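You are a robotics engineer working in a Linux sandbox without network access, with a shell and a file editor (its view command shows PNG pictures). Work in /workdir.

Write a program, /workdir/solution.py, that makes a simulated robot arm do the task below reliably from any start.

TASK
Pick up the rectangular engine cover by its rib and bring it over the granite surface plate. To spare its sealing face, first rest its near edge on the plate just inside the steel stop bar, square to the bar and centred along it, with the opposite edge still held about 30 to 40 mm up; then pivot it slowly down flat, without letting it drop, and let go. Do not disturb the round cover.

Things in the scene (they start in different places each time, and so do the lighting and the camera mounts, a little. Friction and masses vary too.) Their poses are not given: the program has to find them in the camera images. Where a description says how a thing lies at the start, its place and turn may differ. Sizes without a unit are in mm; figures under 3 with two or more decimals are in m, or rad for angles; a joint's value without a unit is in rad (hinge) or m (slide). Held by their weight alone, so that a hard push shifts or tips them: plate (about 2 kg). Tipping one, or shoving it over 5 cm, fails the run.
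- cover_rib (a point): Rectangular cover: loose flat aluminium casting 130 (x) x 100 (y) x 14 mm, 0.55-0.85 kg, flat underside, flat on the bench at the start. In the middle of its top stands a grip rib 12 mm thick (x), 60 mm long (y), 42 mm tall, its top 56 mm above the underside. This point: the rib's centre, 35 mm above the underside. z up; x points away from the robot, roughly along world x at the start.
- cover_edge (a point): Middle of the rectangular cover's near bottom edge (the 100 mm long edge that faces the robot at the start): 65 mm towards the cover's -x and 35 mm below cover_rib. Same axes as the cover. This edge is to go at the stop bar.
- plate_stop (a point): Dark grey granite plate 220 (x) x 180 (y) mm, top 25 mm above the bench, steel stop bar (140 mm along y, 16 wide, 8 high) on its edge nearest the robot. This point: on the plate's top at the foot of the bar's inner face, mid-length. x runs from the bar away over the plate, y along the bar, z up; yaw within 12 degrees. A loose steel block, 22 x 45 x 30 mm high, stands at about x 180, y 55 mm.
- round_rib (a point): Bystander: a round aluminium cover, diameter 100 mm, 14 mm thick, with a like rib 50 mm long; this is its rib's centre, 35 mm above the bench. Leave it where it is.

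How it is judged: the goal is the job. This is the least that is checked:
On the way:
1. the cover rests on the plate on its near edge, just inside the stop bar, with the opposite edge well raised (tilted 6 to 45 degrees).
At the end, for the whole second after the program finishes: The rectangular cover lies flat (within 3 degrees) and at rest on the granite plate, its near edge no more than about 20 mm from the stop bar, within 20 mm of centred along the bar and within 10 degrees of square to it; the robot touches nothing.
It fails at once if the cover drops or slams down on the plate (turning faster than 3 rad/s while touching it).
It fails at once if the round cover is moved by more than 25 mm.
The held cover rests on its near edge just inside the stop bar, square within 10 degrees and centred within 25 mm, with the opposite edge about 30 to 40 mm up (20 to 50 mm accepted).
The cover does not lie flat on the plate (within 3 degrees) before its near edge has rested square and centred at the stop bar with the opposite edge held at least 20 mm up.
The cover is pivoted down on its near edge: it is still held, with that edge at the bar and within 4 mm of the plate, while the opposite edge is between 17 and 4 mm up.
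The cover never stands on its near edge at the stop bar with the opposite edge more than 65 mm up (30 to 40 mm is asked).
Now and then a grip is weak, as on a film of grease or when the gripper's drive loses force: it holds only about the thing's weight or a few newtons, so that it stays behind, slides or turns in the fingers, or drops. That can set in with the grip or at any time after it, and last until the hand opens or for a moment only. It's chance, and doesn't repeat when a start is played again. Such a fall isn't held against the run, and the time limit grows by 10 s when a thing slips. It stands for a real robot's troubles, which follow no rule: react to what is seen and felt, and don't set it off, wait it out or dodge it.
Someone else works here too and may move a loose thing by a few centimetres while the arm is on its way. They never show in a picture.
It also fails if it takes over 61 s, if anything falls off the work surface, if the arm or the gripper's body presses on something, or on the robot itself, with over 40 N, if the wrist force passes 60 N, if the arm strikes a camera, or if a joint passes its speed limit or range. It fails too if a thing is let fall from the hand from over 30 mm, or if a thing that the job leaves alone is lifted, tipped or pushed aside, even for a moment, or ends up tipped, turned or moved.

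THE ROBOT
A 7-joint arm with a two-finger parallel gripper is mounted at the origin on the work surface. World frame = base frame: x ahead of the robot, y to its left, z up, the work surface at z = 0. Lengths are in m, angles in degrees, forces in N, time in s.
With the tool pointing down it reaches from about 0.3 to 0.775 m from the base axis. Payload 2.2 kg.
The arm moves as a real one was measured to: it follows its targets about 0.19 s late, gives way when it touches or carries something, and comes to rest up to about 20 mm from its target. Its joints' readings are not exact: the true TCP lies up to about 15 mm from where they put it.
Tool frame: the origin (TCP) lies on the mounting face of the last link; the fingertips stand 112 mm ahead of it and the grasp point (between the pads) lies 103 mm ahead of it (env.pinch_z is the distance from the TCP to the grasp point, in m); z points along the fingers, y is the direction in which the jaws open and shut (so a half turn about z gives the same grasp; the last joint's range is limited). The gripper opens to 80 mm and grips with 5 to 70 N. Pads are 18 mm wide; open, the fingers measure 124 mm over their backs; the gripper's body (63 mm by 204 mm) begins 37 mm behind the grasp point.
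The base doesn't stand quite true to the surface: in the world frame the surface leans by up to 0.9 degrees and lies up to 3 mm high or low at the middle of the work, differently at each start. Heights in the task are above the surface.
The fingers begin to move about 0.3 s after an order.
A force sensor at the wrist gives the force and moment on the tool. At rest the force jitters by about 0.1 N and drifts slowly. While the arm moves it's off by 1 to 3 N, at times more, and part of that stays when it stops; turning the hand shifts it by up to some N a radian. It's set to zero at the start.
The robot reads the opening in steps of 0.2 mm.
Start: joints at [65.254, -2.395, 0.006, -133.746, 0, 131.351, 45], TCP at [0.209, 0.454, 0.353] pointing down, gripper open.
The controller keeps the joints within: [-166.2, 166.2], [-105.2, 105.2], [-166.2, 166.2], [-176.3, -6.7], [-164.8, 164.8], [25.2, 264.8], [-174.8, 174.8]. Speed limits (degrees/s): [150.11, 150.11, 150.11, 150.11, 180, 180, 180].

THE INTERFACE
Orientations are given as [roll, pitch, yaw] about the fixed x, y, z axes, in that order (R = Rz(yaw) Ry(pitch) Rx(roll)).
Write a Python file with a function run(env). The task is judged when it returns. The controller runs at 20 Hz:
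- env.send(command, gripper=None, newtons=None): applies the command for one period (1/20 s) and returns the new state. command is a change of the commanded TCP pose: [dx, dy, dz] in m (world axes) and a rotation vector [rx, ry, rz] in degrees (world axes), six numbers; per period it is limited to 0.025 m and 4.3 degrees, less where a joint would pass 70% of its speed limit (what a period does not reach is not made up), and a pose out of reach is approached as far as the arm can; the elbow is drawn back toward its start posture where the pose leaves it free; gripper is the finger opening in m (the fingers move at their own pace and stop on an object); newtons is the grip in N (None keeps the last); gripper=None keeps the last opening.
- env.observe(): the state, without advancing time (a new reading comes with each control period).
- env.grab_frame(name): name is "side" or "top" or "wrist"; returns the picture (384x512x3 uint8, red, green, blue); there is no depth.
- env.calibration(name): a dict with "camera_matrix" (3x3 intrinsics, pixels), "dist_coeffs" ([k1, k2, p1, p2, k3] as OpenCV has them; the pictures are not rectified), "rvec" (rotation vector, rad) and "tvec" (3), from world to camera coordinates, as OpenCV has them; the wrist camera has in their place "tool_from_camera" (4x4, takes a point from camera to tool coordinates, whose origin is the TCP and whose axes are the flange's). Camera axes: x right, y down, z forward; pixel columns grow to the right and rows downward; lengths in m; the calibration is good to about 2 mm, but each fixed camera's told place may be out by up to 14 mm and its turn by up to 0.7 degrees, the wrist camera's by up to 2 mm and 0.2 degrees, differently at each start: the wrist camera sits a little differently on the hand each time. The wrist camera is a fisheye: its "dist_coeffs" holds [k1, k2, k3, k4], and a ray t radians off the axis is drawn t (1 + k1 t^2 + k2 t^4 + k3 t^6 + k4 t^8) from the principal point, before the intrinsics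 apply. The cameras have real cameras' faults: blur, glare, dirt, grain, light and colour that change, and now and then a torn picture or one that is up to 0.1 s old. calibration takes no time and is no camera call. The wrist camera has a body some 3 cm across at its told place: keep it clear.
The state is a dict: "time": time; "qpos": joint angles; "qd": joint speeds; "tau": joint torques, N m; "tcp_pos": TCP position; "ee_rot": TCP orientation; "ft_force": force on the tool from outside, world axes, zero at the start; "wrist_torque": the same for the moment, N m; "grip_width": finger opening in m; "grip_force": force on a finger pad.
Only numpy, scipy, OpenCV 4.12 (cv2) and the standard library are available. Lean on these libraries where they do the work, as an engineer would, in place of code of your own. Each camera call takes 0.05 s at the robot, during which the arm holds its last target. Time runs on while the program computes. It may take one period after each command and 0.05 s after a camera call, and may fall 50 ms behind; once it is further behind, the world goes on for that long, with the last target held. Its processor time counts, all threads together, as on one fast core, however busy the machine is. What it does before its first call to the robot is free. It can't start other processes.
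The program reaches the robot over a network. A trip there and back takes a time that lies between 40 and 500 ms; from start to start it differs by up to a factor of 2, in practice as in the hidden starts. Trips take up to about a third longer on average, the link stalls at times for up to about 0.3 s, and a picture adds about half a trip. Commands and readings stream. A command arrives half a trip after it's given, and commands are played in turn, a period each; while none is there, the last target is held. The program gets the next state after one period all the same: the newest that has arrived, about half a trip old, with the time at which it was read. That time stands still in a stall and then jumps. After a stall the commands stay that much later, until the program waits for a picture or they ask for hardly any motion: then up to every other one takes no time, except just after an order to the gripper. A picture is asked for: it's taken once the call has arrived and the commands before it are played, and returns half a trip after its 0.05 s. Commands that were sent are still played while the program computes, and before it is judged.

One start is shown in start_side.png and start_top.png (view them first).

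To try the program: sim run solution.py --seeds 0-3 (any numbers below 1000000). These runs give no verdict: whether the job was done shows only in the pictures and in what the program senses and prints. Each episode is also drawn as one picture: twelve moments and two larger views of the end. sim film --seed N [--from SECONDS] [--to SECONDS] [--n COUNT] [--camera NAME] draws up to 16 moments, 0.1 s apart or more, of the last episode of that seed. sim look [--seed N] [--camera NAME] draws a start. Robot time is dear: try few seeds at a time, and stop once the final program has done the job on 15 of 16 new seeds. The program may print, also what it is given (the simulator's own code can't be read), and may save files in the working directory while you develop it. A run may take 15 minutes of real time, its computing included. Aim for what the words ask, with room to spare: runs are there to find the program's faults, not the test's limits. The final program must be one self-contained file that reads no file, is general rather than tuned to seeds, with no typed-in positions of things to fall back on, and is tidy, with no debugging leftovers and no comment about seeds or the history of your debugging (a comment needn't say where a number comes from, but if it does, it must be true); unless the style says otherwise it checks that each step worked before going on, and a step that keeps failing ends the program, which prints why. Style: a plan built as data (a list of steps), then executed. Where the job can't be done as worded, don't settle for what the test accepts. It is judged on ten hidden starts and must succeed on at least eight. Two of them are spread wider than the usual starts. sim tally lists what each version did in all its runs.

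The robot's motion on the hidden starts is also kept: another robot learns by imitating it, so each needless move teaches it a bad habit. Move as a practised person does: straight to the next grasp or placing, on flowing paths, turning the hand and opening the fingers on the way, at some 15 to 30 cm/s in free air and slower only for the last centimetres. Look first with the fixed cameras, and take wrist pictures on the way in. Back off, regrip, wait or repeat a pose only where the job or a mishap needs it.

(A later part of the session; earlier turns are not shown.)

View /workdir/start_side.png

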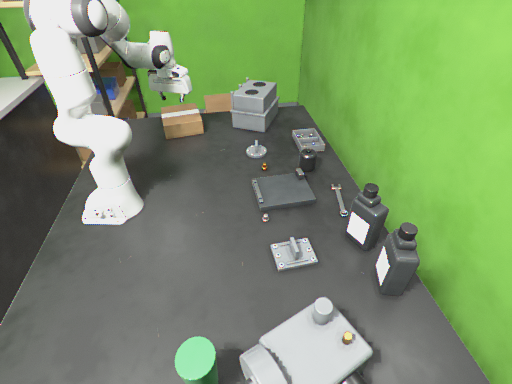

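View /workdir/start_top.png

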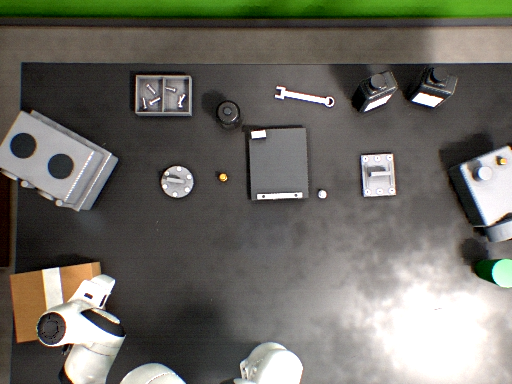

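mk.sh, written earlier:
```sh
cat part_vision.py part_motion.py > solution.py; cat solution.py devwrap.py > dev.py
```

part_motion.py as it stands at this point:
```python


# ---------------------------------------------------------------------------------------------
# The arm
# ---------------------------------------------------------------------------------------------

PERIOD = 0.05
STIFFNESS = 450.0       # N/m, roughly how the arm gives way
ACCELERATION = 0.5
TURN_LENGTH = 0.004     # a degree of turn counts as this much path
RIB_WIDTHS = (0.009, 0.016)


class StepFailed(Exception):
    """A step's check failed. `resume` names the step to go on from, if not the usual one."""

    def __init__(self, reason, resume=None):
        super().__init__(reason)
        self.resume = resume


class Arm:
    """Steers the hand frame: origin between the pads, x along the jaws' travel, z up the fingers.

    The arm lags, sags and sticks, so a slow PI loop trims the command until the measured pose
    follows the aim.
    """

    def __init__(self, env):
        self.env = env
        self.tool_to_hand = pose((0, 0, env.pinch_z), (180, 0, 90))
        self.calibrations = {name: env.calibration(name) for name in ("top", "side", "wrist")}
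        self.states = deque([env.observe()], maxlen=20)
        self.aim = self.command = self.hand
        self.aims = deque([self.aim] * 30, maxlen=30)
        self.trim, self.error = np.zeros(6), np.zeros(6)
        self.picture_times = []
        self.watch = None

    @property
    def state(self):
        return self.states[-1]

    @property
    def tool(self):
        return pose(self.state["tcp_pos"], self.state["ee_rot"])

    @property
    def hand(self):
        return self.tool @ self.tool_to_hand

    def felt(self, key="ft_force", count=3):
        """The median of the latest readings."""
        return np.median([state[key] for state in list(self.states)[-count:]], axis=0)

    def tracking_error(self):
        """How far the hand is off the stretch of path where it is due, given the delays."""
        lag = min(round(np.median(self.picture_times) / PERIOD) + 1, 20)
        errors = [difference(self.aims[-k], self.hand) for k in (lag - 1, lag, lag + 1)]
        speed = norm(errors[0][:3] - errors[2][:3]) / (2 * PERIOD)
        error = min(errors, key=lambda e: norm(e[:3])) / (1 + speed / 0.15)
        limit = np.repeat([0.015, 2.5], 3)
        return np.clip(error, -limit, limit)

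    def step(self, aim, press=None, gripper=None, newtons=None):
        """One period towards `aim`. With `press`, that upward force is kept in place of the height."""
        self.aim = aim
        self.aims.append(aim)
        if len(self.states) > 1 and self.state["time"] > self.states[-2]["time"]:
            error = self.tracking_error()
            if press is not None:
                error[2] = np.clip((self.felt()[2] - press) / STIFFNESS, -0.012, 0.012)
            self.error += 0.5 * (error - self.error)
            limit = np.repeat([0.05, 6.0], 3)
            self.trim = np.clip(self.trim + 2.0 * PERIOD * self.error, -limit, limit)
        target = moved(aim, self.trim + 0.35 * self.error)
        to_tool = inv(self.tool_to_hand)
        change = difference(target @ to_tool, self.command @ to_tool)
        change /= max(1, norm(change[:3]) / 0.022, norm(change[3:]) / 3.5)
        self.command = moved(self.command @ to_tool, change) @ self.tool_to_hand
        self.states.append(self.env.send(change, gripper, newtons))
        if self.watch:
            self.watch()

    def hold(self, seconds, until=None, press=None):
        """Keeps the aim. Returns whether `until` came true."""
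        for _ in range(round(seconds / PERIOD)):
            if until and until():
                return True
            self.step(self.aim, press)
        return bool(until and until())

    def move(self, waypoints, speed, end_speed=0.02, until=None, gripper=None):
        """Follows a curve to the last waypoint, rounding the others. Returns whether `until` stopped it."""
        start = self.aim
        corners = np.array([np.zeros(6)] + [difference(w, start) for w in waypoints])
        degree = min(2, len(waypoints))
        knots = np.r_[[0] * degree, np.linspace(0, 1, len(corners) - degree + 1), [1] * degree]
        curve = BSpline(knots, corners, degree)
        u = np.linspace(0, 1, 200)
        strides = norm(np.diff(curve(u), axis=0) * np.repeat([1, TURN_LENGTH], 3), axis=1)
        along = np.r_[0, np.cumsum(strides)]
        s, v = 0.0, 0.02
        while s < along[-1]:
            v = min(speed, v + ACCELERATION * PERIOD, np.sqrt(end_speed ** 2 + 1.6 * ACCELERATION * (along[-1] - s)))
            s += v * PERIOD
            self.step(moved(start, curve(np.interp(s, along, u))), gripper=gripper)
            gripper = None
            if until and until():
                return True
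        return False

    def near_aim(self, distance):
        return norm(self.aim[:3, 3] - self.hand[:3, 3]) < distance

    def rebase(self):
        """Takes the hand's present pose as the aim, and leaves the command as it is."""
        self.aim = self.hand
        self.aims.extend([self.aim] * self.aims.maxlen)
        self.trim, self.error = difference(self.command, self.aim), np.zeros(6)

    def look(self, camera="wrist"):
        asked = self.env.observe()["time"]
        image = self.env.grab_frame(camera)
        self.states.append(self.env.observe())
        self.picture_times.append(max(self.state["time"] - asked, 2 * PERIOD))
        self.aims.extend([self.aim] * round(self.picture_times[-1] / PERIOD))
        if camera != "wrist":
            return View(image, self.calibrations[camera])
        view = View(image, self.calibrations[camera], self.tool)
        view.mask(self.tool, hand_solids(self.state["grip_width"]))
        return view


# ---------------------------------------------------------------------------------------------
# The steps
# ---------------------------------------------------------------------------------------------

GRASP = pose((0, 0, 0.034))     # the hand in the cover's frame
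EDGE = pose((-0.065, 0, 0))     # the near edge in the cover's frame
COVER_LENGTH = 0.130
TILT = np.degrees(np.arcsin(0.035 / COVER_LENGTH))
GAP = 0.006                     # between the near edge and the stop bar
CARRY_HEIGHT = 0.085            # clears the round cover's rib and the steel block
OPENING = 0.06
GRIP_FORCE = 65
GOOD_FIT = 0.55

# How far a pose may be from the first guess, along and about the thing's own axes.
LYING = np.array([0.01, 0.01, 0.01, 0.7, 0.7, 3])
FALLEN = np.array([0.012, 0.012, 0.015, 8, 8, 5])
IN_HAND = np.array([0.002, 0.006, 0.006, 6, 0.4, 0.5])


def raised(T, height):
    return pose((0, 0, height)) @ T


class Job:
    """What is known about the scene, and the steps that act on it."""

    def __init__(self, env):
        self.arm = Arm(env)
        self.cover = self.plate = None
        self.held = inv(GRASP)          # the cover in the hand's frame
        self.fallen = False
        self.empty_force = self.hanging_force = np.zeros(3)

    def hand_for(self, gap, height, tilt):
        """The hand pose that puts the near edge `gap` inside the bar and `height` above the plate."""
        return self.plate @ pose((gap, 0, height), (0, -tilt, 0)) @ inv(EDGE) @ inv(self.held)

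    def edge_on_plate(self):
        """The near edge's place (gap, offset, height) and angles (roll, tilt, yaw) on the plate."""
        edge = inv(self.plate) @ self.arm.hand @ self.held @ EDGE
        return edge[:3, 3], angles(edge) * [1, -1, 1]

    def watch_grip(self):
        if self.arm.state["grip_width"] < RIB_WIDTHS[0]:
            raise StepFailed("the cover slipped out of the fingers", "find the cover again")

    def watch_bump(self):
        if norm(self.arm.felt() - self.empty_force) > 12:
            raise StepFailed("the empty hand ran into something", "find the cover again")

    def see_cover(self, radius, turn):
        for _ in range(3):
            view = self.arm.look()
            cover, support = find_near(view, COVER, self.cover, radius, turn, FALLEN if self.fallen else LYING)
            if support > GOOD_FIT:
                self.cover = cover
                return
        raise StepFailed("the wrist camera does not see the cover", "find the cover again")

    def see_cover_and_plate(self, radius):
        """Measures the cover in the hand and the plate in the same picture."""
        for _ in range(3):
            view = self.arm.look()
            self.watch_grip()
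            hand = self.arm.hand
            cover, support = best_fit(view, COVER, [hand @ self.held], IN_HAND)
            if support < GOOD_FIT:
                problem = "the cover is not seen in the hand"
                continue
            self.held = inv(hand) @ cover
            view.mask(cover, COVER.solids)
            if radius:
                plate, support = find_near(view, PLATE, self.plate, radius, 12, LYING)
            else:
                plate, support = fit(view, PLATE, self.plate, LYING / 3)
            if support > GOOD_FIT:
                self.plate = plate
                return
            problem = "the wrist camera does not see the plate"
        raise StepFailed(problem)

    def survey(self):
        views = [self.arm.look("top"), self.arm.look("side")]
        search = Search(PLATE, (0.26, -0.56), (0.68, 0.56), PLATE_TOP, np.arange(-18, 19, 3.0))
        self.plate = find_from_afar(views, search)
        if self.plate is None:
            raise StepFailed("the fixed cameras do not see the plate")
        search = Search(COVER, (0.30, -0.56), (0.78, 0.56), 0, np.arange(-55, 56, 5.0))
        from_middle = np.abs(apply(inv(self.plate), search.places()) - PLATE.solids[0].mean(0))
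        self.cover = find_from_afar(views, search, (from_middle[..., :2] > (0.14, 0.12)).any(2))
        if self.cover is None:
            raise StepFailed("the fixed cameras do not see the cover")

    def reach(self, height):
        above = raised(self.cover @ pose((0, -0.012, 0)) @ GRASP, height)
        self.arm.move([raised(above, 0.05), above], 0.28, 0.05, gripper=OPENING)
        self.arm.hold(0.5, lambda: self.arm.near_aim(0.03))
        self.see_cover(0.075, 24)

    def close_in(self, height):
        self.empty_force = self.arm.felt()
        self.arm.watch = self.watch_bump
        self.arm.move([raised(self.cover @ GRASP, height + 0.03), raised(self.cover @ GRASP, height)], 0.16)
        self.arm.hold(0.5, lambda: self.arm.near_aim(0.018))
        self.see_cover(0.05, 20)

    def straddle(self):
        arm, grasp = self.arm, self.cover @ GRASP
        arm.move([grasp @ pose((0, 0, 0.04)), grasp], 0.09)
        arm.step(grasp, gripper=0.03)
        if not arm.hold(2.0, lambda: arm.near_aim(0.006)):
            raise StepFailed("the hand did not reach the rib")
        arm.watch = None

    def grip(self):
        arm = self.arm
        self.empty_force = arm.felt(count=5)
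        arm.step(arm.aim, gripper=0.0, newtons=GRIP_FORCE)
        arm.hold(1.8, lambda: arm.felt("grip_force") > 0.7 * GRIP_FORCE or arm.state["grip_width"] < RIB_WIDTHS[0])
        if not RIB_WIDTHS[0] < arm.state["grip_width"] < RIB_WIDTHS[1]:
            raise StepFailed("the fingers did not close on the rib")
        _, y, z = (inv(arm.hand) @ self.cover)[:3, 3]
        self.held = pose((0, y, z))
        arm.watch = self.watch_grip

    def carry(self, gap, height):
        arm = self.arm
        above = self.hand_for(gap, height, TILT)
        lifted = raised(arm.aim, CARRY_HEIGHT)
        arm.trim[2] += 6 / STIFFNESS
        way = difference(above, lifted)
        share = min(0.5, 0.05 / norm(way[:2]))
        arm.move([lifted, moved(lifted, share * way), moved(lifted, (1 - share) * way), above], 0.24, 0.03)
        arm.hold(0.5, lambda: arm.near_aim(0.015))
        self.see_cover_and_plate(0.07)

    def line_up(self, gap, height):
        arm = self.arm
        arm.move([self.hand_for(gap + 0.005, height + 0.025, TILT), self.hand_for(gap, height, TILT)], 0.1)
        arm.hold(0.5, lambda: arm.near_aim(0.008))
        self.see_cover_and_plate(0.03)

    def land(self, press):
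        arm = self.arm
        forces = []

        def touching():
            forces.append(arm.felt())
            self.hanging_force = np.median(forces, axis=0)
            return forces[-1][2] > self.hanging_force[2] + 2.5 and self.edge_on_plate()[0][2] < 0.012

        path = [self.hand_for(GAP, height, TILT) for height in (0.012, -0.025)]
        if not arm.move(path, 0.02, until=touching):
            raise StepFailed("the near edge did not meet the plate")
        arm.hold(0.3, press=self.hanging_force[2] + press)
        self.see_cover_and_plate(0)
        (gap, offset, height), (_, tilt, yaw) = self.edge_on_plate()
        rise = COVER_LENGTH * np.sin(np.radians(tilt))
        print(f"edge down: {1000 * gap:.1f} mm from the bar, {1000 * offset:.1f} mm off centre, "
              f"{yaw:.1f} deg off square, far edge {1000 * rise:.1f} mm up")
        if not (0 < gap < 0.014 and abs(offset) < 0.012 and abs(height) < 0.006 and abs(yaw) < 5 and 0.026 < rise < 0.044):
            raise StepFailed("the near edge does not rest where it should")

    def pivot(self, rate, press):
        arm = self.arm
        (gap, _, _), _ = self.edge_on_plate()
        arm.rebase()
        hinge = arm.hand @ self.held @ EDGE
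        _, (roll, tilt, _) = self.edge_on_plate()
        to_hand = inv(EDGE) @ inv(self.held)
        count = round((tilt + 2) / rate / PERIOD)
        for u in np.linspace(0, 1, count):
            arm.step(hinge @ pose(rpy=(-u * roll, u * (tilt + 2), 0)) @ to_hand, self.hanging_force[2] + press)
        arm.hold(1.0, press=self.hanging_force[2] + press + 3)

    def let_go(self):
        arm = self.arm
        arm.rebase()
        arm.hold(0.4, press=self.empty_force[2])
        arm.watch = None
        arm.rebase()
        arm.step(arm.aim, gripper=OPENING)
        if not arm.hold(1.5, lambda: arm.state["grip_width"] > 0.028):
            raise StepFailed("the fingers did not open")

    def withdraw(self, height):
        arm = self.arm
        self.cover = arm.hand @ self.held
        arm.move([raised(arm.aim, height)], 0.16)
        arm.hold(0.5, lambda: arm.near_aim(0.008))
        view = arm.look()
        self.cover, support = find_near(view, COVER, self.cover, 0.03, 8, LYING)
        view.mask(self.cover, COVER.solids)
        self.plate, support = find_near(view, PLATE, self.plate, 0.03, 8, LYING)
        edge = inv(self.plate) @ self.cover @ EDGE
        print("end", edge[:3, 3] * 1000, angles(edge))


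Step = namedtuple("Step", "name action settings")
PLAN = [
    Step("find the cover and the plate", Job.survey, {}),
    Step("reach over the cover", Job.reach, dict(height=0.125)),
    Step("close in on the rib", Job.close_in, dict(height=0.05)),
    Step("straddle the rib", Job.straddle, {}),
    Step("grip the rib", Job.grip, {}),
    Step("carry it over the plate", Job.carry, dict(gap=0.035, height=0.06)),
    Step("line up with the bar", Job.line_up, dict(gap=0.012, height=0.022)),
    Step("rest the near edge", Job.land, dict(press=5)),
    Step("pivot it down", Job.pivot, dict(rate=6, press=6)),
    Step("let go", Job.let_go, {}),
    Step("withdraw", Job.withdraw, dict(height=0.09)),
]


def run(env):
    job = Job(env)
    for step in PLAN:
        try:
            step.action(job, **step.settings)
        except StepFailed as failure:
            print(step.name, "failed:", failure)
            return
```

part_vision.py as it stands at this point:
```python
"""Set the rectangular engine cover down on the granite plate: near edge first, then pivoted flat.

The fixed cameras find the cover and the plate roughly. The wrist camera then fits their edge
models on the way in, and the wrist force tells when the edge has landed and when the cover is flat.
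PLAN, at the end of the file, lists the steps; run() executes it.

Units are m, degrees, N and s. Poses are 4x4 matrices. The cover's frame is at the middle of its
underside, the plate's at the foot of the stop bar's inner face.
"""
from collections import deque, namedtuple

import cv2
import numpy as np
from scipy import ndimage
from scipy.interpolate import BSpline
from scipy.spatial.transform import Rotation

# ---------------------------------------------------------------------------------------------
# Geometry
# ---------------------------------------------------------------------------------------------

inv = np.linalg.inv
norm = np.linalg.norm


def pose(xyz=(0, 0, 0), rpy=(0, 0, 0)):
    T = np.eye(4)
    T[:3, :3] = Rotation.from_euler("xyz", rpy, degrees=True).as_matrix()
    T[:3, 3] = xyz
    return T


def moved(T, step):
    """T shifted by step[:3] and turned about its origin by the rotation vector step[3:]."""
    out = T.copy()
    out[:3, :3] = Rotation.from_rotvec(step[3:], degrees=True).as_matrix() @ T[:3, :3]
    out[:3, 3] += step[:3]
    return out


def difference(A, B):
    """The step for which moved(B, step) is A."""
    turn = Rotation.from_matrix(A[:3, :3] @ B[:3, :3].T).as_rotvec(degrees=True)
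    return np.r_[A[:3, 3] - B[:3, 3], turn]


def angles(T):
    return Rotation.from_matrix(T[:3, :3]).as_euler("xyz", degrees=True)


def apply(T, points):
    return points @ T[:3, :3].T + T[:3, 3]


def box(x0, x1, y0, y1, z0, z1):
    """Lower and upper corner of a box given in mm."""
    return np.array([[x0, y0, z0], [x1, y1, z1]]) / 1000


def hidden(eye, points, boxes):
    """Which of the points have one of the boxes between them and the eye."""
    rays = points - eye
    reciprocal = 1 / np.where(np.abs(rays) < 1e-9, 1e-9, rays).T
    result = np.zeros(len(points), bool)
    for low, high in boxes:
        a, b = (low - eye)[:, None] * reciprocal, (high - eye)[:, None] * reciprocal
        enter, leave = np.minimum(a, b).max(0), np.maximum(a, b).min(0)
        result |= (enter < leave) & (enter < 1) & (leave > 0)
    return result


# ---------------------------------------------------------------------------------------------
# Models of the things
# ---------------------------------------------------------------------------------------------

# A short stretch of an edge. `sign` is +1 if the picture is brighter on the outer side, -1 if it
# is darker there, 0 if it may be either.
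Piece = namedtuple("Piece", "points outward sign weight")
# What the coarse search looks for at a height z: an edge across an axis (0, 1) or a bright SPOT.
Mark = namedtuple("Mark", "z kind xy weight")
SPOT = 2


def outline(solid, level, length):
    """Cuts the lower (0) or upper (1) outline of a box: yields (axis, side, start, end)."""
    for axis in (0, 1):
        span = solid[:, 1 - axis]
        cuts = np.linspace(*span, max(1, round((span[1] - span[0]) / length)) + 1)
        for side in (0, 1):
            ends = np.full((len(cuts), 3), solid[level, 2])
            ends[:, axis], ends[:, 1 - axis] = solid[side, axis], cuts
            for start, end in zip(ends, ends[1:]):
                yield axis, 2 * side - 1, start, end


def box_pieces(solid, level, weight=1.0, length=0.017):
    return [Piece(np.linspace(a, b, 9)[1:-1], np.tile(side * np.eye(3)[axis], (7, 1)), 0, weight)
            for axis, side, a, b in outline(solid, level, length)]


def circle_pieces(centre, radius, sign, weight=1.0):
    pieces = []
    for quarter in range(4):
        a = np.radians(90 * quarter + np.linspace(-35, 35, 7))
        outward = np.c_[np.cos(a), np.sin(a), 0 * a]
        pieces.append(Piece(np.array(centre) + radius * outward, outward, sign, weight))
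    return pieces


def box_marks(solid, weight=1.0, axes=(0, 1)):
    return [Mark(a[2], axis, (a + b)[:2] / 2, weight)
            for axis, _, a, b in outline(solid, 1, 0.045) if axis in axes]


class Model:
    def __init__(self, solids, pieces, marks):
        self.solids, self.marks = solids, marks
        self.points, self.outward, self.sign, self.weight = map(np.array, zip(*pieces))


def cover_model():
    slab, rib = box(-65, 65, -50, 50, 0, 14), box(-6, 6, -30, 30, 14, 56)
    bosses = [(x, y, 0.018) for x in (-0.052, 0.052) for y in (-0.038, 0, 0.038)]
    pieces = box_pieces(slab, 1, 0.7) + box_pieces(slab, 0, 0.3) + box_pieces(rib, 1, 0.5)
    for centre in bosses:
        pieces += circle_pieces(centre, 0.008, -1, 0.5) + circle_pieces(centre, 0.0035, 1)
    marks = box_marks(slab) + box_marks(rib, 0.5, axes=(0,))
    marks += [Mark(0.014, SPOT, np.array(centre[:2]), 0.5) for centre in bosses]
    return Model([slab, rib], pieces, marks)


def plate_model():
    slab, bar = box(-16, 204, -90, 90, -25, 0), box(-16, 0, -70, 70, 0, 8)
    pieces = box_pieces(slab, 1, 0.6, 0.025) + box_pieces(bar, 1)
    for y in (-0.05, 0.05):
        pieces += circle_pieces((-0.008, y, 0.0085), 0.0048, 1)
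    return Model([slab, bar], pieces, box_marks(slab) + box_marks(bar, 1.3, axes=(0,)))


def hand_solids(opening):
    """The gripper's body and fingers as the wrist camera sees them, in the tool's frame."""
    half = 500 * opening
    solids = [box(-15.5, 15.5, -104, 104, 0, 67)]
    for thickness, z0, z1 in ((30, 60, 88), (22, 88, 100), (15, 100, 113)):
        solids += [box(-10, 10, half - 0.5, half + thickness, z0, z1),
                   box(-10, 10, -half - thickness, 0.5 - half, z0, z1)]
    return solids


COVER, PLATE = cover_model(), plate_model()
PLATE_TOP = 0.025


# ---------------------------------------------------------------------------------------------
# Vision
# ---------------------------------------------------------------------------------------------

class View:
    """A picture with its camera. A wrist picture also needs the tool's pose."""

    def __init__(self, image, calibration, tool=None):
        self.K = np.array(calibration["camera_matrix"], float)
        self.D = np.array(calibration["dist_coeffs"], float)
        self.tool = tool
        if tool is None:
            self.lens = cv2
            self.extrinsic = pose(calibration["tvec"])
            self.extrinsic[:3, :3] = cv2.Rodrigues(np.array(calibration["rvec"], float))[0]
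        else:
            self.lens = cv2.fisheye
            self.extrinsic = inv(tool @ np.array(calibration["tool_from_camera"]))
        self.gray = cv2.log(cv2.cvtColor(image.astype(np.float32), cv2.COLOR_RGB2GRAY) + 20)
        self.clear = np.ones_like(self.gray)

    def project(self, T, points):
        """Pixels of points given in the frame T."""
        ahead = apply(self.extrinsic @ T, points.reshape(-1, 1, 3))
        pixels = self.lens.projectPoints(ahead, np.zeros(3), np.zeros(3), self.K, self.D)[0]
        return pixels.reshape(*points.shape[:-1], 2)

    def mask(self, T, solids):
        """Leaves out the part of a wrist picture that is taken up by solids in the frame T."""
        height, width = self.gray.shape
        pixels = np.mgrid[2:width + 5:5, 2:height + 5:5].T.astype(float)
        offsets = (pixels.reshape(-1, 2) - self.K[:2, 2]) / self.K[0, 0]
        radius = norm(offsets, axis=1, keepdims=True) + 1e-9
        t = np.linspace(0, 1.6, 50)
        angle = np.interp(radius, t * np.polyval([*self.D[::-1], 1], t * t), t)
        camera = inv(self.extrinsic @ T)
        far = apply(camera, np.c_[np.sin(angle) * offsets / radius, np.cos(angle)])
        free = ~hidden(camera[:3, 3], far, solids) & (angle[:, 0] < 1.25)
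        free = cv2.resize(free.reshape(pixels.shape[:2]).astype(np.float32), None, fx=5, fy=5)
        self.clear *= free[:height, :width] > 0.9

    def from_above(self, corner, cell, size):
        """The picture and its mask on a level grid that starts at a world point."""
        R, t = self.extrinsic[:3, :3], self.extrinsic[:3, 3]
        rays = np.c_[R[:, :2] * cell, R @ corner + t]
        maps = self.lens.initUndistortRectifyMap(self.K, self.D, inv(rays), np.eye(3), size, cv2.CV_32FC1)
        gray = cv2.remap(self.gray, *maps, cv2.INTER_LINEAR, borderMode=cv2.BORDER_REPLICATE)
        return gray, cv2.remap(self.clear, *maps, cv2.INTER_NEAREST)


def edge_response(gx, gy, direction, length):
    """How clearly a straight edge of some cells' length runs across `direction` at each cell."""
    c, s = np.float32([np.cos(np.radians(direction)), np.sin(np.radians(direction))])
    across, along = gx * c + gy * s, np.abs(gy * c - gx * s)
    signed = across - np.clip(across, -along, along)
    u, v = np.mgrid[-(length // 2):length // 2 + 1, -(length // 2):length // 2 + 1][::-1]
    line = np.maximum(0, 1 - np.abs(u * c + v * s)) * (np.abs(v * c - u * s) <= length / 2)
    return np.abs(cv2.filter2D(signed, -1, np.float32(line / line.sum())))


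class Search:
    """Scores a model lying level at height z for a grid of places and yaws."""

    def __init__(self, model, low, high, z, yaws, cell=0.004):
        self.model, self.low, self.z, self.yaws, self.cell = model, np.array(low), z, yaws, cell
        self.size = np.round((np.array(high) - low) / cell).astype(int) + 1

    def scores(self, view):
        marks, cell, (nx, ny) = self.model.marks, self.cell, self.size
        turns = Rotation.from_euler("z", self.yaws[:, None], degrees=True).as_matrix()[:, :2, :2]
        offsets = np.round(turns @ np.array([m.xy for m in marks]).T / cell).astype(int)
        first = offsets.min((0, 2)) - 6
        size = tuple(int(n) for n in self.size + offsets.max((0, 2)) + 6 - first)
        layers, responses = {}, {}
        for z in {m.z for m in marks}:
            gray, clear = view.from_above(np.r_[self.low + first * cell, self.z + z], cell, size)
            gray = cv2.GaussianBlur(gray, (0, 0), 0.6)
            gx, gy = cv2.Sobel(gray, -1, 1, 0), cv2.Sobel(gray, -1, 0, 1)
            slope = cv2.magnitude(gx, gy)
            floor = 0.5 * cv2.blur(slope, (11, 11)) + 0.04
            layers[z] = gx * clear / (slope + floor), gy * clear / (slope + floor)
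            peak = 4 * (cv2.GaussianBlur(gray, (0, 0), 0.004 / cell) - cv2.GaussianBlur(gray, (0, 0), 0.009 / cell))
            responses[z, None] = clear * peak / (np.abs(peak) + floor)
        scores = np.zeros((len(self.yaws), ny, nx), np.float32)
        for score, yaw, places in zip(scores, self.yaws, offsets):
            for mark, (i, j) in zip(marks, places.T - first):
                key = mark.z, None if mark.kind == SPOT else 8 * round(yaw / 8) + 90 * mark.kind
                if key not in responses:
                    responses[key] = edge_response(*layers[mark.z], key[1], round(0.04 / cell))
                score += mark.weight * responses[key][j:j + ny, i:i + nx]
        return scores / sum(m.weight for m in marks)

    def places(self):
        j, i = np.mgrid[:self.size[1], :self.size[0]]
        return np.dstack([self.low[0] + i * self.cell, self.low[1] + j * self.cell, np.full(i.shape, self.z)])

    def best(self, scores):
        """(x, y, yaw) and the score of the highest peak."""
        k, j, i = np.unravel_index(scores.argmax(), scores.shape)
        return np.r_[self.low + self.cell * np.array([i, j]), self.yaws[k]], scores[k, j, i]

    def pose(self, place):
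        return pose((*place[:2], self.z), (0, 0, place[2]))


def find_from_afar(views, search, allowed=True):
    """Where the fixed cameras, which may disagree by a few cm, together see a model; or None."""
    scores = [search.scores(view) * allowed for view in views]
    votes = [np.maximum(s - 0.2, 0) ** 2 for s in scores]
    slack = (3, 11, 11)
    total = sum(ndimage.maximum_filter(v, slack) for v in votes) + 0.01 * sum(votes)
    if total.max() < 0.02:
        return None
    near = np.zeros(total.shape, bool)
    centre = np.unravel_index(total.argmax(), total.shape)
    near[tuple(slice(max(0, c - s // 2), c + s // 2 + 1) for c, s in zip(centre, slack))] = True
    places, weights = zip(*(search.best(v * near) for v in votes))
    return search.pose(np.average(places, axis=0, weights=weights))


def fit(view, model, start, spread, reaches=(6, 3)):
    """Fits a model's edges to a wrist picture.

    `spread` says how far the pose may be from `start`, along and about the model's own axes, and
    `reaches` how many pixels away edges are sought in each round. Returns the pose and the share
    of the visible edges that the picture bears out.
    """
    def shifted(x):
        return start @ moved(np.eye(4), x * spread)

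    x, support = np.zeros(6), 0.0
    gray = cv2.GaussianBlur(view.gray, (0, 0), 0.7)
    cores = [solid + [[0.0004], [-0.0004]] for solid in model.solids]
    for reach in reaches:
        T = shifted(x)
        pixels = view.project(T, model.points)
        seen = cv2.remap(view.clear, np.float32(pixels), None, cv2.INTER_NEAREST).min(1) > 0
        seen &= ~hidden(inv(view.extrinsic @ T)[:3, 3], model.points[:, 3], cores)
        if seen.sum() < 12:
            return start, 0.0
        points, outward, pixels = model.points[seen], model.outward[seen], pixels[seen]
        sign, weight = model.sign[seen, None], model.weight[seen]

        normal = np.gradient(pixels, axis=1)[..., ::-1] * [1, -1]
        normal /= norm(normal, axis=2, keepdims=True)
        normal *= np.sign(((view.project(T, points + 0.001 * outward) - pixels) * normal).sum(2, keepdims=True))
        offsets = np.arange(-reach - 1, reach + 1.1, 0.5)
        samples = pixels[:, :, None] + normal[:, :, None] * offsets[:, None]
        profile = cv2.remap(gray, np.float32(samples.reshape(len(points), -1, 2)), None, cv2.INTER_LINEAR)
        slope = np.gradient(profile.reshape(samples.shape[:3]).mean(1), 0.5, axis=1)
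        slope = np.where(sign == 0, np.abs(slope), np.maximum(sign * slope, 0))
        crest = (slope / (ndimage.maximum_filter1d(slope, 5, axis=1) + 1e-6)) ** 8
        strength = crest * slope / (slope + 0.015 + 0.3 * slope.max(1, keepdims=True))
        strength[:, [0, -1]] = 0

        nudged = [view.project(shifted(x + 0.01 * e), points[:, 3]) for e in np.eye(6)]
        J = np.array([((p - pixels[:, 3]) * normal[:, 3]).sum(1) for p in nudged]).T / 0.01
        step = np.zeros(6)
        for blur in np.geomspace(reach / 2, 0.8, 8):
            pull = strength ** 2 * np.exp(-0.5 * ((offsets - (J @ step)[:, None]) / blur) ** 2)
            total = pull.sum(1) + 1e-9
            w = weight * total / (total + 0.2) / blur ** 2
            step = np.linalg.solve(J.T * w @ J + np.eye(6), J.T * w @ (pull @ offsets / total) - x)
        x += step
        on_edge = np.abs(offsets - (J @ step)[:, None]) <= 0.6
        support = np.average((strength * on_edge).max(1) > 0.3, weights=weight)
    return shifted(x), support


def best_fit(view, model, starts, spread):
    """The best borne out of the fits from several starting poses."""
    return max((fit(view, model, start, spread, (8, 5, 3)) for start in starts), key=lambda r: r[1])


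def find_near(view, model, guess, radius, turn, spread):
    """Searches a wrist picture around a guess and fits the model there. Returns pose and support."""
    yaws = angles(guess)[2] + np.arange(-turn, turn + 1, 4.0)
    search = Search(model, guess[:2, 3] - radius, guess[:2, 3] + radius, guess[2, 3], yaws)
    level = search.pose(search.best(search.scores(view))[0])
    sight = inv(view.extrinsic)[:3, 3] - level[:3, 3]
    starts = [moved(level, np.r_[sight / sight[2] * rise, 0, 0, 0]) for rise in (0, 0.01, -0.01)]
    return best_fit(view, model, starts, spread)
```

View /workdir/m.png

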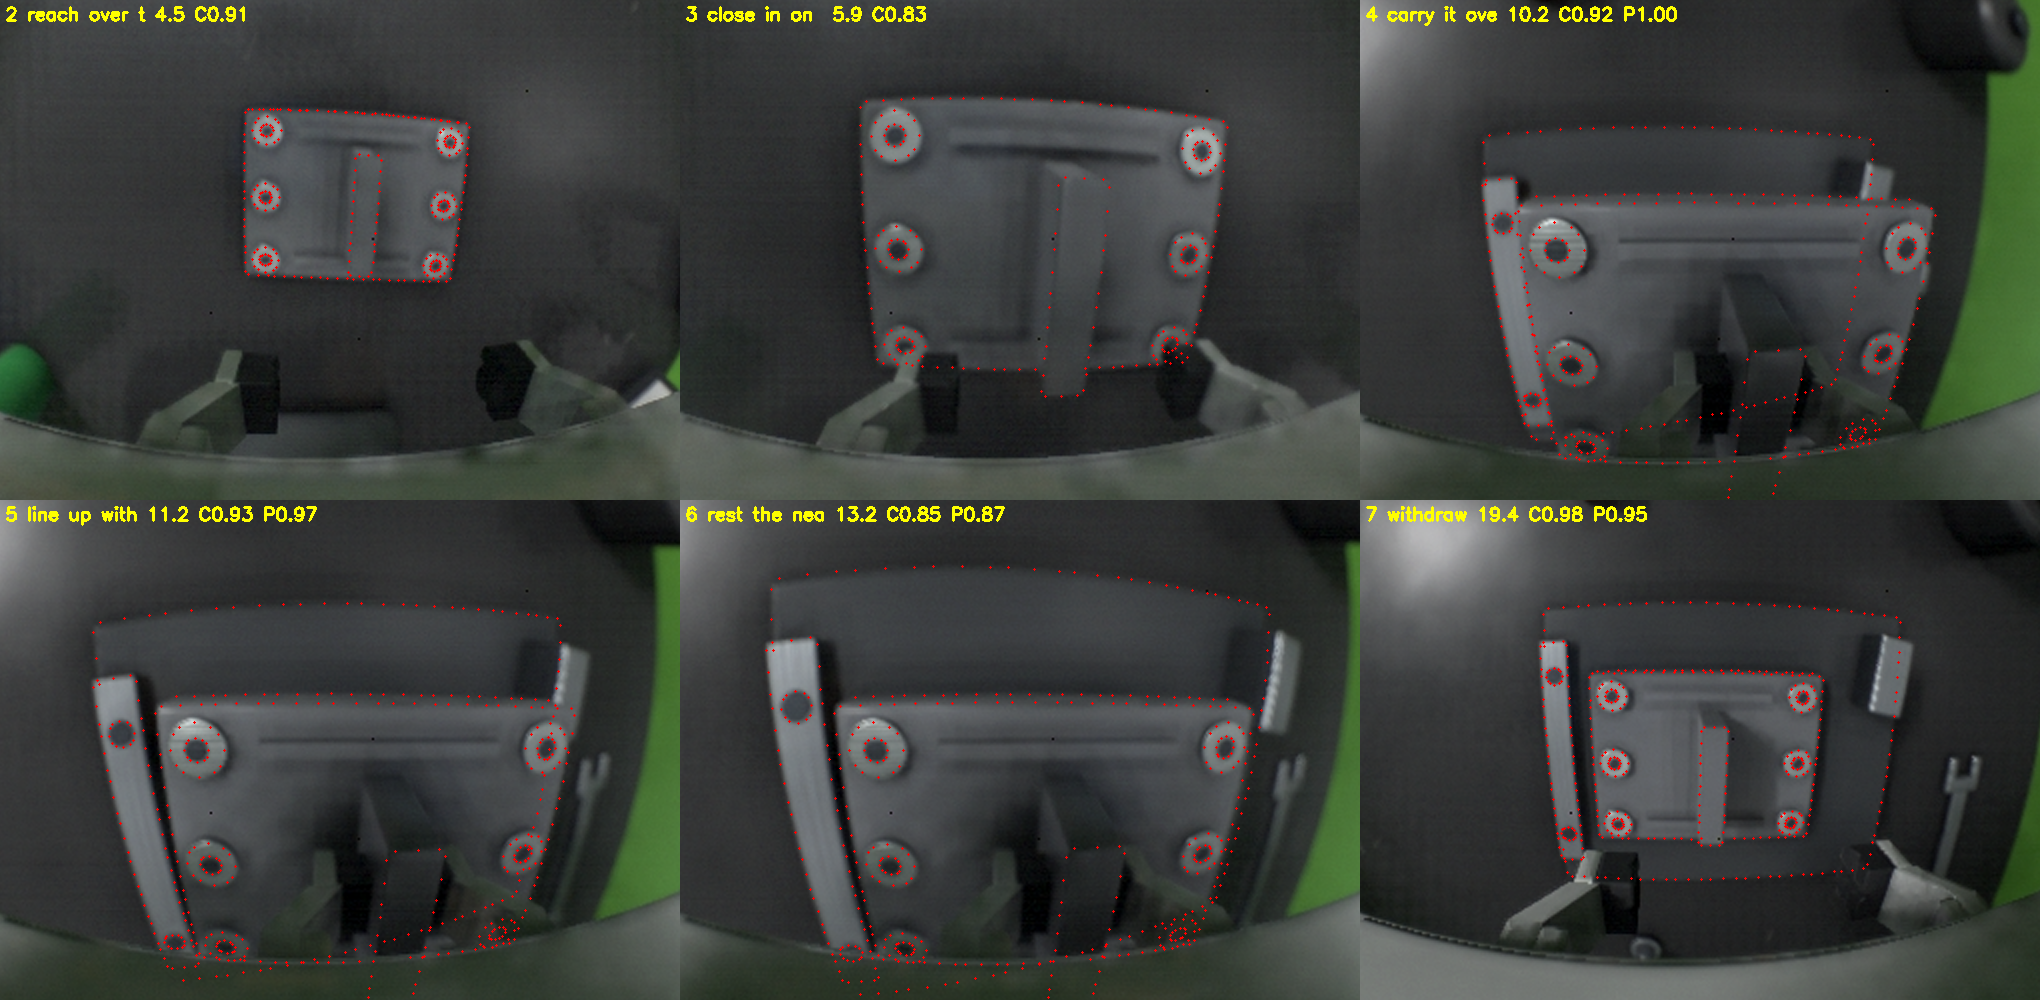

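```bash
cd /workdir; python3 - <<'E'
s=open('part_motion.py').read()
a=s.index('    def tracking_error'); b=s.index('    def step(')
s=s[:a]+'''    def tracking_error(self):
        """How far the hand is from where it is due by now. Counts for little along fast moves."""
        lag = min(round(np.median(self.picture_times) / PERIOD) + 2, 20)
        error = min((difference(self.aims[-k], self.hand) for k in (lag - 1, lag, lag + 1)),
                    key=lambda e: norm(e[:3]))
        recent = np.array([T[:3, 3] for T in self.aims])[-lag - 5:]
        velocity = np.abs(recent[3:] - recent[:-3]).max(0) / (3 * PERIOD)
        speed = np.full(6, norm(velocity * [1, 1, 0.5]))
        speed[2] = norm(velocity * [0.2, 0.2, 1])
        limit = np.repeat([0.015, 2.5], 3)
        return np.clip(error, -limit, limit) / (1 + (speed / 0.07) ** 2)

'''+s[b:]
a=s.index('    def move('); b=s.index('    def near_aim')
s=s[:a]+'''    def move(self, waypoints, speed, end_speed=0.01, until=None, gripper=None):
        """Follows a curve to the last waypoint, rounding the others. Returns whether `until` stopped it."""
        start = self.aim
        corners = np.array([np.zeros(6)] + [difference(w, start) for w in waypoints])
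        degree = min(2, len(waypoints))
        knots = np.r_[[0] * degree, np.linspace(0, 1, len(corners) - degree + 1), [1] * degree]
        curve = BSpline(knots, corners, degree)
        u = np.linspace(0, 1, 200)
        strides = norm(np.diff(curve(u), axis=0) * np.repeat([1, TURN_LENGTH], 3), axis=1)
        along = np.r_[0, np.cumsum(strides)]
        s, v = 0.0, self.speed
        while s < along[-1]:
            braking = np.sqrt(end_speed ** 2 + 2 * BRAKING * max(0, along[-1] - s - v * PERIOD))
            v = min(speed, v + ACCELERATION * PERIOD, braking)
            s += v * PERIOD
            self.step(moved(start, curve(np.interp(s, along, u))), gripper=gripper)
            gripper = None
            if until and until():
                return True
        self.speed = v
        return False

'''+s[b:]
s=s.replace('ACCELERATION = 0.5\n','ACCELERATION = 0.5\nBRAKING = 0.25\n').replace('STIFFNESS = 450.0 ','STIFFNESS = 420.0 ')
s=s.replace('        self.aim = aim\n','        self.aim, self.speed = aim, 0.0\n').replace('        self.picture_times = []\n','        self.speed = 0.0                # with which the last move ended\n        self.picture_times = []\n')
s=s.replace("states = deque([env.observe()], maxlen=20)","states = deque([env.observe()], maxlen=30)")
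s=s.replace('''    """A step's check failed. `resume` names the step to go on from, if not the usual one."""''','''    """A step's check failed. `resume` names the step to go on from, if not the plan's usual one."""''')
s=s[:s.index('    def watch_grip')]+'''    def watch_grip(self):
        state = self.arm.state
        if state["grip_width"] < RIB_WIDTHS[0]:
            raise StepFailed("the cover slipped out of the fingers", FIND_AGAIN)
        if self.arm.felt()[2] < self.empty_force[2] - 3 or self.on_plate:
            self.cover = self.arm.hand @ self.held

    def watch_bump(self):
        if norm(self.arm.felt() - self.empty_force) > 12:
            raise StepFailed("the empty hand ran into something", FIND_AGAIN)

    def see_cover(self, radius, turn):
        for _ in range(3):
            view = self.arm.look()
            cover, support = find_near(view, COVER, self.cover, radius, turn, FALLEN if self.fallen else LYING)
            if support > GOOD_FIT:
                self.cover = cover
                return
        raise StepFailed("the wrist camera does not see the cover", FIND_AGAIN)

    def see_held_cover(self, view):
        """Measures the cover in the hand; returns whether it was seen."""
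        hand = self.arm.hand
        cover, support = best_fit(view, COVER, [hand @ self.held], IN_HAND)
        if support < SURE_FIT:
            slips = [pose((0, 0, -slide), (roll, 0, 0)) for slide in (0, 0.008, 0.016) for roll in (-20, -8, 0, 8, 20)]
            cover, support = best_fit(view, COVER, [cover] + [hand @ slip @ self.gripped for slip in slips], IN_HAND)
        if support < GOOD_FIT:
            return False
        self.held = inv(hand) @ cover
        view.mask(cover, COVER.solids)
        return True

    def see_cover_and_plate(self, radius):
        """Measures the cover in the hand and the plate in the same picture."""
        for _ in range(3):
            view = self.arm.look()
            self.watch_grip()
            if not self.see_held_cover(view):
                failure = StepFailed("the cover does not sit right in the hand", PUT_BACK)
                continue
            plate, support = fit(view, PLATE, self.plate, LYING / 2)
            if support < SURE_FIT or radius > 0.05:
                plate, support = max((plate, support), find_near(view, PLATE, self.plate, radius, 12, LYING),
                                     key=lambda r: r[1])
            if support > GOOD_FIT:
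                self.plate = plate
                return
            failure = StepFailed("the wrist camera does not see the plate")
        raise failure

    def survey(self):
        views = [self.arm.look("top"), self.arm.look("side")]
        self.plate = find_from_afar(views, PLATE_SEARCH)
        if self.plate is None:
            raise StepFailed("the fixed cameras do not see the plate")
        from_middle = np.abs(apply(inv(self.plate), COVER_SEARCH.places()) - PLATE.solids[0].mean(0))
        self.cover = find_from_afar(views, COVER_SEARCH, (from_middle[..., :2] > (0.14, 0.12)).any(2))
        if self.cover is None:
            raise StepFailed("the fixed cameras do not see the cover")

    def reach(self, height):
        above = raised(self.cover @ pose((0, -0.008, 0)) @ GRASP, height)
        self.arm.move([raised(above, 0.07), above], 0.27, 0.09, gripper=OPENING)
        self.see_cover(0.075, 24)

    def close_in(self, height):
        self.empty_force = self.arm.felt(count=9)
        self.arm.watch = self.watch_bump
        grasp = self.cover @ GRASP
        self.arm.move([raised(grasp, height + 0.035), raised(grasp, height)], 0.13, 0.04)
        self.see_cover(0.05, 20)

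    def straddle(self):
        arm, grasp = self.arm, self.cover @ GRASP
        arm.move([grasp @ pose((0, 0, 0.04)), grasp], 0.07)
        if not arm.hold(2.0, lambda: arm.near_aim(0.012)):
            raise StepFailed("the hand did not reach the rib")
        arm.watch = None

    def grip(self):
        arm = self.arm
        arm.step(arm.aim, gripper=0.0, newtons=GRIP_FORCE)
        arm.hold(1.0, lambda: arm.state["grip_width"] < 0.035)
        self.empty_force = arm.felt(count=5)
        arm.hold(1.2, lambda: arm.state["grip_force"] > 0.7 * GRIP_FORCE or arm.state["grip_width"] < RIB_WIDTHS[0])
        if not RIB_WIDTHS[0] < arm.state["grip_width"] < RIB_WIDTHS[1]:
            raise StepFailed("the fingers did not close on the rib")
        _, y, z = (inv(arm.hand) @ self.cover)[:3, 3]
        self.held = self.gripped = pose((0, y, z))
        self.picked_from, self.on_plate = self.cover, False
        arm.trim[2] += TYPICAL_WEIGHT / STIFFNESS
        arm.watch = self.watch_grip

    def carry_to(self, goal, end_speed):
        """Up until the cover clears everything on the bench, and across to `goal`."""
        arm = self.arm
        lifted = raised(arm.aim, max(0.0, CARRY_HEIGHT - (arm.aim @ self.held)[2, 3]))
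        way = difference(raised(goal, 0.015), lifted)
        share = 0.09 / max(0.18, norm(way[:2]))
        arm.move([lifted, moved(lifted, share * way), moved(lifted, (1 - share / 2) * way), goal], 0.24, end_speed)

    def carry(self, gap, height):
        self.on_plate = False
        self.carry_to(self.hand_for(gap, height, TILT), 0.05)
        self.see_cover_and_plate(0.075)

    def line_up(self, gap, height):
        path = [self.hand_for(gap + 0.004, height + 0.025, TILT), self.hand_for(gap, height, TILT)]
        self.arm.move(path, 0.07, 0.025)
        self.see_cover_and_plate(0.04)

    def lower(self, path, speed, near):
        """Moves along a path until the load on the wrist eases while `near`. Returns whether it did."""
        forces = [state["ft_force"] for state in list(self.arm.states)[-8:]]

        def touching():
            forces.append(self.arm.felt())
            self.hanging_force = np.median(forces[-30:], axis=0)
            return forces[-1][2] - self.hanging_force[2] > (2.5 if near() else 6)

        return self.arm.move(path, speed, speed, until=touching)

    def land(self):
        arm = self.arm
        path = [self.hand_for(GAP, height, TILT) for height in (0.012, -0.03)]
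        if not self.lower(path, 0.022, lambda: self.edge_on_plate()[0][2] < 0.01):
            raise StepFailed("the near edge did not meet the plate")
        self.on_plate = True
        arm.hold(0.3, press=self.hanging_force[2] + TYPICAL_WEIGHT)
        self.see_cover_and_plate(0.02)
        (gap, offset, height), (roll, tilt, yaw) = self.edge_on_plate()
        rise = COVER_LENGTH * np.sin(np.radians(tilt))
        report = (f"{1000 * gap:.1f} mm from the bar, {1000 * offset:.1f} mm off centre, "
                  f"{yaw:.1f} deg off square, far edge {1000 * rise:.1f} mm up")
        if not (0 < gap < 0.014 and abs(offset) < 0.012 and abs(height) < 0.006
                and abs(roll) < 4 and abs(yaw) < 5 and 0.027 < rise < 0.043):
            raise StepFailed(f"the near edge does not rest where it should ({report})")
        print("near edge down:", report)

    def pivot(self, rate, last_rate):
        """Turns the hand about the near edge until the plate takes the load off that edge."""
        arm = self.arm
        arm.rebase()
        (gap, offset, height), (roll, start, yaw) = self.edge_on_plate()
        tilt, moments = start, []
        while tilt > -4:
            tilt -= PERIOD * np.interp(tilt, (1, 6), (last_rate, rate))
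            edge = pose((gap, offset, height), (roll * max(tilt, 0) / start, -tilt, yaw))
            arm.step(self.plate @ edge @ inv(EDGE) @ inv(self.held), self.hanging_force[2] + TYPICAL_WEIGHT)
            moments.append(arm.felt("wrist_torque", 2) @ self.plate[:3, 1])
            if self.edge_on_plate()[1][1] < 1.5 and moments[-1] < np.median(moments[-20:]) - 0.25:
                return
        raise StepFailed("the cover did not come down flat")

    def let_go(self):
        arm = self.arm
        arm.watch = None
        arm.rebase()
        arm.step(arm.aim, gripper=RELEASE_OPENING)
        if not arm.hold(1.5, lambda: arm.state["grip_width"] > 0.022):
            raise StepFailed("the fingers did not open")

    def withdraw(self, height):
        arm = self.arm
        arm.move([raised(arm.aim, height)], 0.16)
        arm.hold(0.5, lambda: arm.near_aim(0.015))
        for _ in range(3):
            view = arm.look()
            cover, cover_support = find_near(view, COVER, self.cover, 0.04, 12, LYING)
            view.mask(cover, COVER.solids)
            plate, plate_support = find_near(view, PLATE, self.plate, 0.04, 12, LYING)
            if min(cover_support, plate_support) > GOOD_FIT:
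                break
        else:
            raise StepFailed("the cover is not seen lying on the plate")
        self.cover, self.plate = cover, plate
        edge = inv(plate) @ cover @ EDGE
        (gap, offset, _), (roll, pitch, yaw) = edge[:3, 3], angles(edge)
        report = f"{1000 * gap:.1f} mm from the bar, {1000 * offset:.1f} mm off centre, {yaw:.1f} deg off square"
        if not (-0.003 < gap < 0.017 and abs(offset) < 0.015 and abs(yaw) < 7 and np.hypot(roll, pitch) < 2.5):
            raise StepFailed(f"the cover does not lie where it should ({report})")
        print("done:", report)

    def put_back(self):
        """Sets a badly held cover down where it was picked up, to grip it anew."""
        arm = self.arm
        self.on_plate = False
        spot = self.picked_from @ inv(self.held)
        self.carry_to(raised(spot, 0.06), 0.03)
        self.lower([raised(spot, -0.04)], 0.03, lambda: True)
        arm.hold(0.6, press=self.empty_force[2])
        self.cover = self.picked_from

    def find_again(self, height):
        """Opens the hand, rises over where the cover last was, and looks for it on bench and plate."""
        arm = self.arm
        arm.watch, self.fallen = None, True
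        if arm.state["grip_width"] < RIB_WIDTHS[0]:
            arm.trim[2] = min(arm.trim[2], 0.005)
        elif arm.state["grip_width"] < RIB_WIDTHS[1]:
            self.let_go()
        (x, y, _), yaw = self.cover[:3, 3], angles(self.cover)[2]
        above = pose((x, y, height), (0, 0, yaw)) @ pose((0, -0.025, 0)) @ GRASP
        arm.move([raised(arm.aim, max(0.0, above[2, 3] - arm.aim[2, 3])), above], 0.2, gripper=OPENING)
        arm.hold(0.6, lambda: arm.near_aim(0.02))
        view = arm.look()
        guesses = [pose((x, y, z), (0, 0, yaw)) for z in (0, PLATE_TOP)]
        cover, support = max((find_near(view, COVER, guess, 0.11, 44, FALLEN) for guess in guesses), key=lambda r: r[1])
        if support < GOOD_FIT:
            cover = find_from_afar([arm.look("top"), arm.look("side")], COVER_SEARCH)
            if cover is not None:
                self.cover = cover
            raise StepFailed("the cover is not under the hand")
        self.cover = cover


# ---------------------------------------------------------------------------------------------
# The plan
# ---------------------------------------------------------------------------------------------

# `on_failure` names the step to go on from when a check fails; `then`, the step that follows
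# success if it is not the next one.
Step = namedtuple("Step", "name action settings on_failure then", defaults=(None,))
PLAN = [
    Step(SURVEY, Job.survey, {}, SURVEY),
    Step("reach over the cover", Job.reach, dict(height=0.115), FIND_AGAIN),
    Step(CLOSE_IN, Job.close_in, dict(height=0.05), FIND_AGAIN),
    Step("straddle the rib", Job.straddle, {}, FIND_AGAIN),
    Step("grip the rib", Job.grip, {}, FIND_AGAIN),
    Step(CARRY, Job.carry, dict(gap=0.035, height=0.06), CARRY),
    Step("line up with the bar", Job.line_up, dict(gap=0.012, height=0.022), CARRY),
    Step("rest the near edge", Job.land, {}, CARRY),
    Step("pivot it down", Job.pivot, dict(rate=7, last_rate=3), CARRY),
    Step(LET_GO, Job.let_go, {}, LET_GO),
    Step("withdraw and check", Job.withdraw, dict(height=0.08), FIND_AGAIN, then=DONE),
    Step(PUT_BACK, Job.put_back, {}, FIND_AGAIN),
    Step(FIND_AGAIN, Job.find_again, dict(height=0.14), FIND_AGAIN, then=CLOSE_IN),
]
TRIES = 3


def run(env):
    job = Job(env)
    names = [step.name for step in PLAN]
    failures = Counter()
    name = names[0]
    while name != DONE:
        step = PLAN[names.index(name)]
        try:
            step.action(job, **step.settings)
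            name = step.then or names[names.index(name) + 1]
        except StepFailed as failure:
            failures[name] += 1
            print(f"{job.arm.state['time']:.1f} s, {name}: {failure}")
            if failures[name] == TRIES:
                print(f"stopping: '{name}' failed {TRIES} times")
                return
            name = failure.resume or step.on_failure
'''
s=s.replace('''GOOD_FIT = 0.55
''','''TYPICAL_WEIGHT = 6.8
GOOD_FIT, SURE_FIT = 0.6, 0.75   # share of a model's visible edges found in the picture

PLATE_SEARCH = Search(PLATE, (0.26, -0.56), (0.68, 0.56), PLATE_TOP, np.arange(-18, 19, 3.0))
COVER_SEARCH = Search(COVER, (0.30, -0.56), (0.78, 0.56), 0, np.arange(-55, 56, 5.0))

SURVEY = "find the cover and the plate"
CLOSE_IN = "close in on the rib"
CARRY = "carry it over the plate"
LET_GO = "let go"
PUT_BACK = "put the cover back"
FIND_AGAIN = "look for the cover again"
DONE = "done"
''').replace("OPENING = 0.06\n","OPENING, RELEASE_OPENING = 0.055, 0.045\n")
s=s.replace('''        self.held = inv(GRASP)          # the cover in the hand's frame
        self.fallen = False
''','''        self.picked_from = None
        self.held = self.gripped = inv(GRASP)   # the cover in the hand's frame: now, and when gripped
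        self.fallen = self.on_plate = False
''')
open('part_motion.py','w').write(s)
E
sed -i 's/^from collections import deque/from collections import Counter, deque/' part_vision.py; sh mk.sh; sim run dev.py --seeds 0-3
```

```text
seed 0: ran (38.94 s, 1.23 s of it while the program computed)
  peaks (forces smoothed over 0.04 s; joint_speed as a share of its limit): {'wrist_N': 9.09, 'joint_speed': 0.29}
  printed:
    10.1 s, carry it over the plate: the cover does not sit right in the hand
    26.4 s, line up with the bar: the cover does not sit right in the hand
    35.1 s, look for the cover again: the cover is not under the hand
    36.6 s, look for the cover again: the cover is not under the hand
    37.5 s, look for the cover again: the cover is not under the hand
    stopping: 'look for the cover again' failed 3 times
    data/r_170765.pkl trip 0.23 2C:0.57 3C:0.61 4C:0.60 5C:0.62 6C:0.53 7C:0.56 8C:0.55 9C:0.61 10C:0.52 11C:0.57 12C:0.64 13C:0.67 13P:0.97 14C:0.55 15C:0.59 16C:0.54 17C:0.53 20C:0.58 23C:0.57
    find@0.0 reach@0.4 close@3.6 straddle@4.7 grip@5.6 carry@6.6 put@10.1 look@15.7 close@18.0 straddle@19.7 grip@20.7 carry@21.6 line@24.7 put@26.4 look@32.2 look@35.1 look@36.6
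seed 1: ran (19.76 s, 0.38 s of it while the program computed)
  peaks (forces smoothed over 0.04 s; joint_speed as a share of its limit): {'wrist_N': 8.23, 'joint_speed': 0.38}
  printed:
    near edge down: 7.2 mm from the bar, 2.8 mm off centre, -1.3 deg off square, far edge 35.1 mm up
    done: 9.8 mm from the bar, 4.1 mm off centre, -1.3 deg off square
    data/r_143557.pkl trip 0.21 2C:0.87 3C:0.84 4C:0.69 4P:1.00 5C:0.64 5P:0.79 6C:0.77 6P:0.94 7C:0.96 7P:0.95
    find@0.0 reach@0.3 close@4.8 straddle@5.7 grip@6.6 carry@7.6 line@10.5 rest@11.6 pivot@13.3 let@16.4 withdraw@17.0
seed 2: ran (19.52 s, 0.47 s of it while the program computed)
  peaks (forces smoothed over 0.04 s; joint_speed as a share of its limit): {'wrist_N': 7.5, 'joint_speed': 0.2}; upsets: ['cover was moved 19 mm at 2.2 s']
  printed:
    near edge down: 4.4 mm from the bar, -1.5 mm off centre, 0.4 deg off square, far edge 34.7 mm up
    done: 8.1 mm from the bar, 0.8 mm off centre, 0.2 deg off square
    data/r_280312.pkl trip 0.22 2C:0.90 3C:0.85 4C:0.76 4P:0.97 5C:0.74 5P:0.89 6C:0.54 7C:0.62 7P:0.93 8C:0.84 8P:1.00
    find@0.0 reach@0.4 close@2.7 straddle@3.6 grip@4.6 carry@5.5 line@9.2 rest@10.5 pivot@12.9 let@16.0 withdraw@16.6
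seed 3: ran (35.23 s, 1.12 s of it while the program computed)
  peaks (forces smoothed over 0.04 s; joint_speed as a share of its limit): {'wrist_N': 8.09, 'joint_speed': 0.3}; upsets: ['cover was moved 25 mm at 3.1 s']
  printed:
    13.0 s, rest the near edge: the cover does not sit right in the hand
    near edge down: 7.8 mm from the bar, 1.4 mm off centre, -0.1 deg off square, far edge 35.7 mm up
    done: 10.7 mm from the bar, 1.7 mm off centre, -0.2 deg off square
    data/r_197585.pkl trip 0.19 2C:0.93 3C:0.82 4C:0.66 4P:0.93 5C:0.62 5P:0.94 6C:0.55 7C:0.56 8C:0.58 9C:0.96 10C:0.87 11C:0.69 11P:0.93 12C:0.61 12P:0.84 13C:0.56 14C:0.59 15C:0.62 15P:0.94 16C:0.81 16P:0.98
    find@0.0 reach@0.3 close@4.2 straddle@5.3 grip@6.2 carry@7.1 line@9.3 rest@10.3 put@13.0 look@17.8 close@20.3 straddle@21.5 grip@22.5 carry@23.4 line@25.6 rest@26.7 pivot@29.2 let@31.9 withdraw@32.5
seed 0 drawn, picture: /workdir/pics/film_26_0.png
seed 1 drawn, picture: /workdir/pics/film_26_1.png
seed 2 drawn, picture: /workdir/pics/film_26_2.png
seed 3 drawn, picture: /workdir/pics/film_26_3.png
4 run
```

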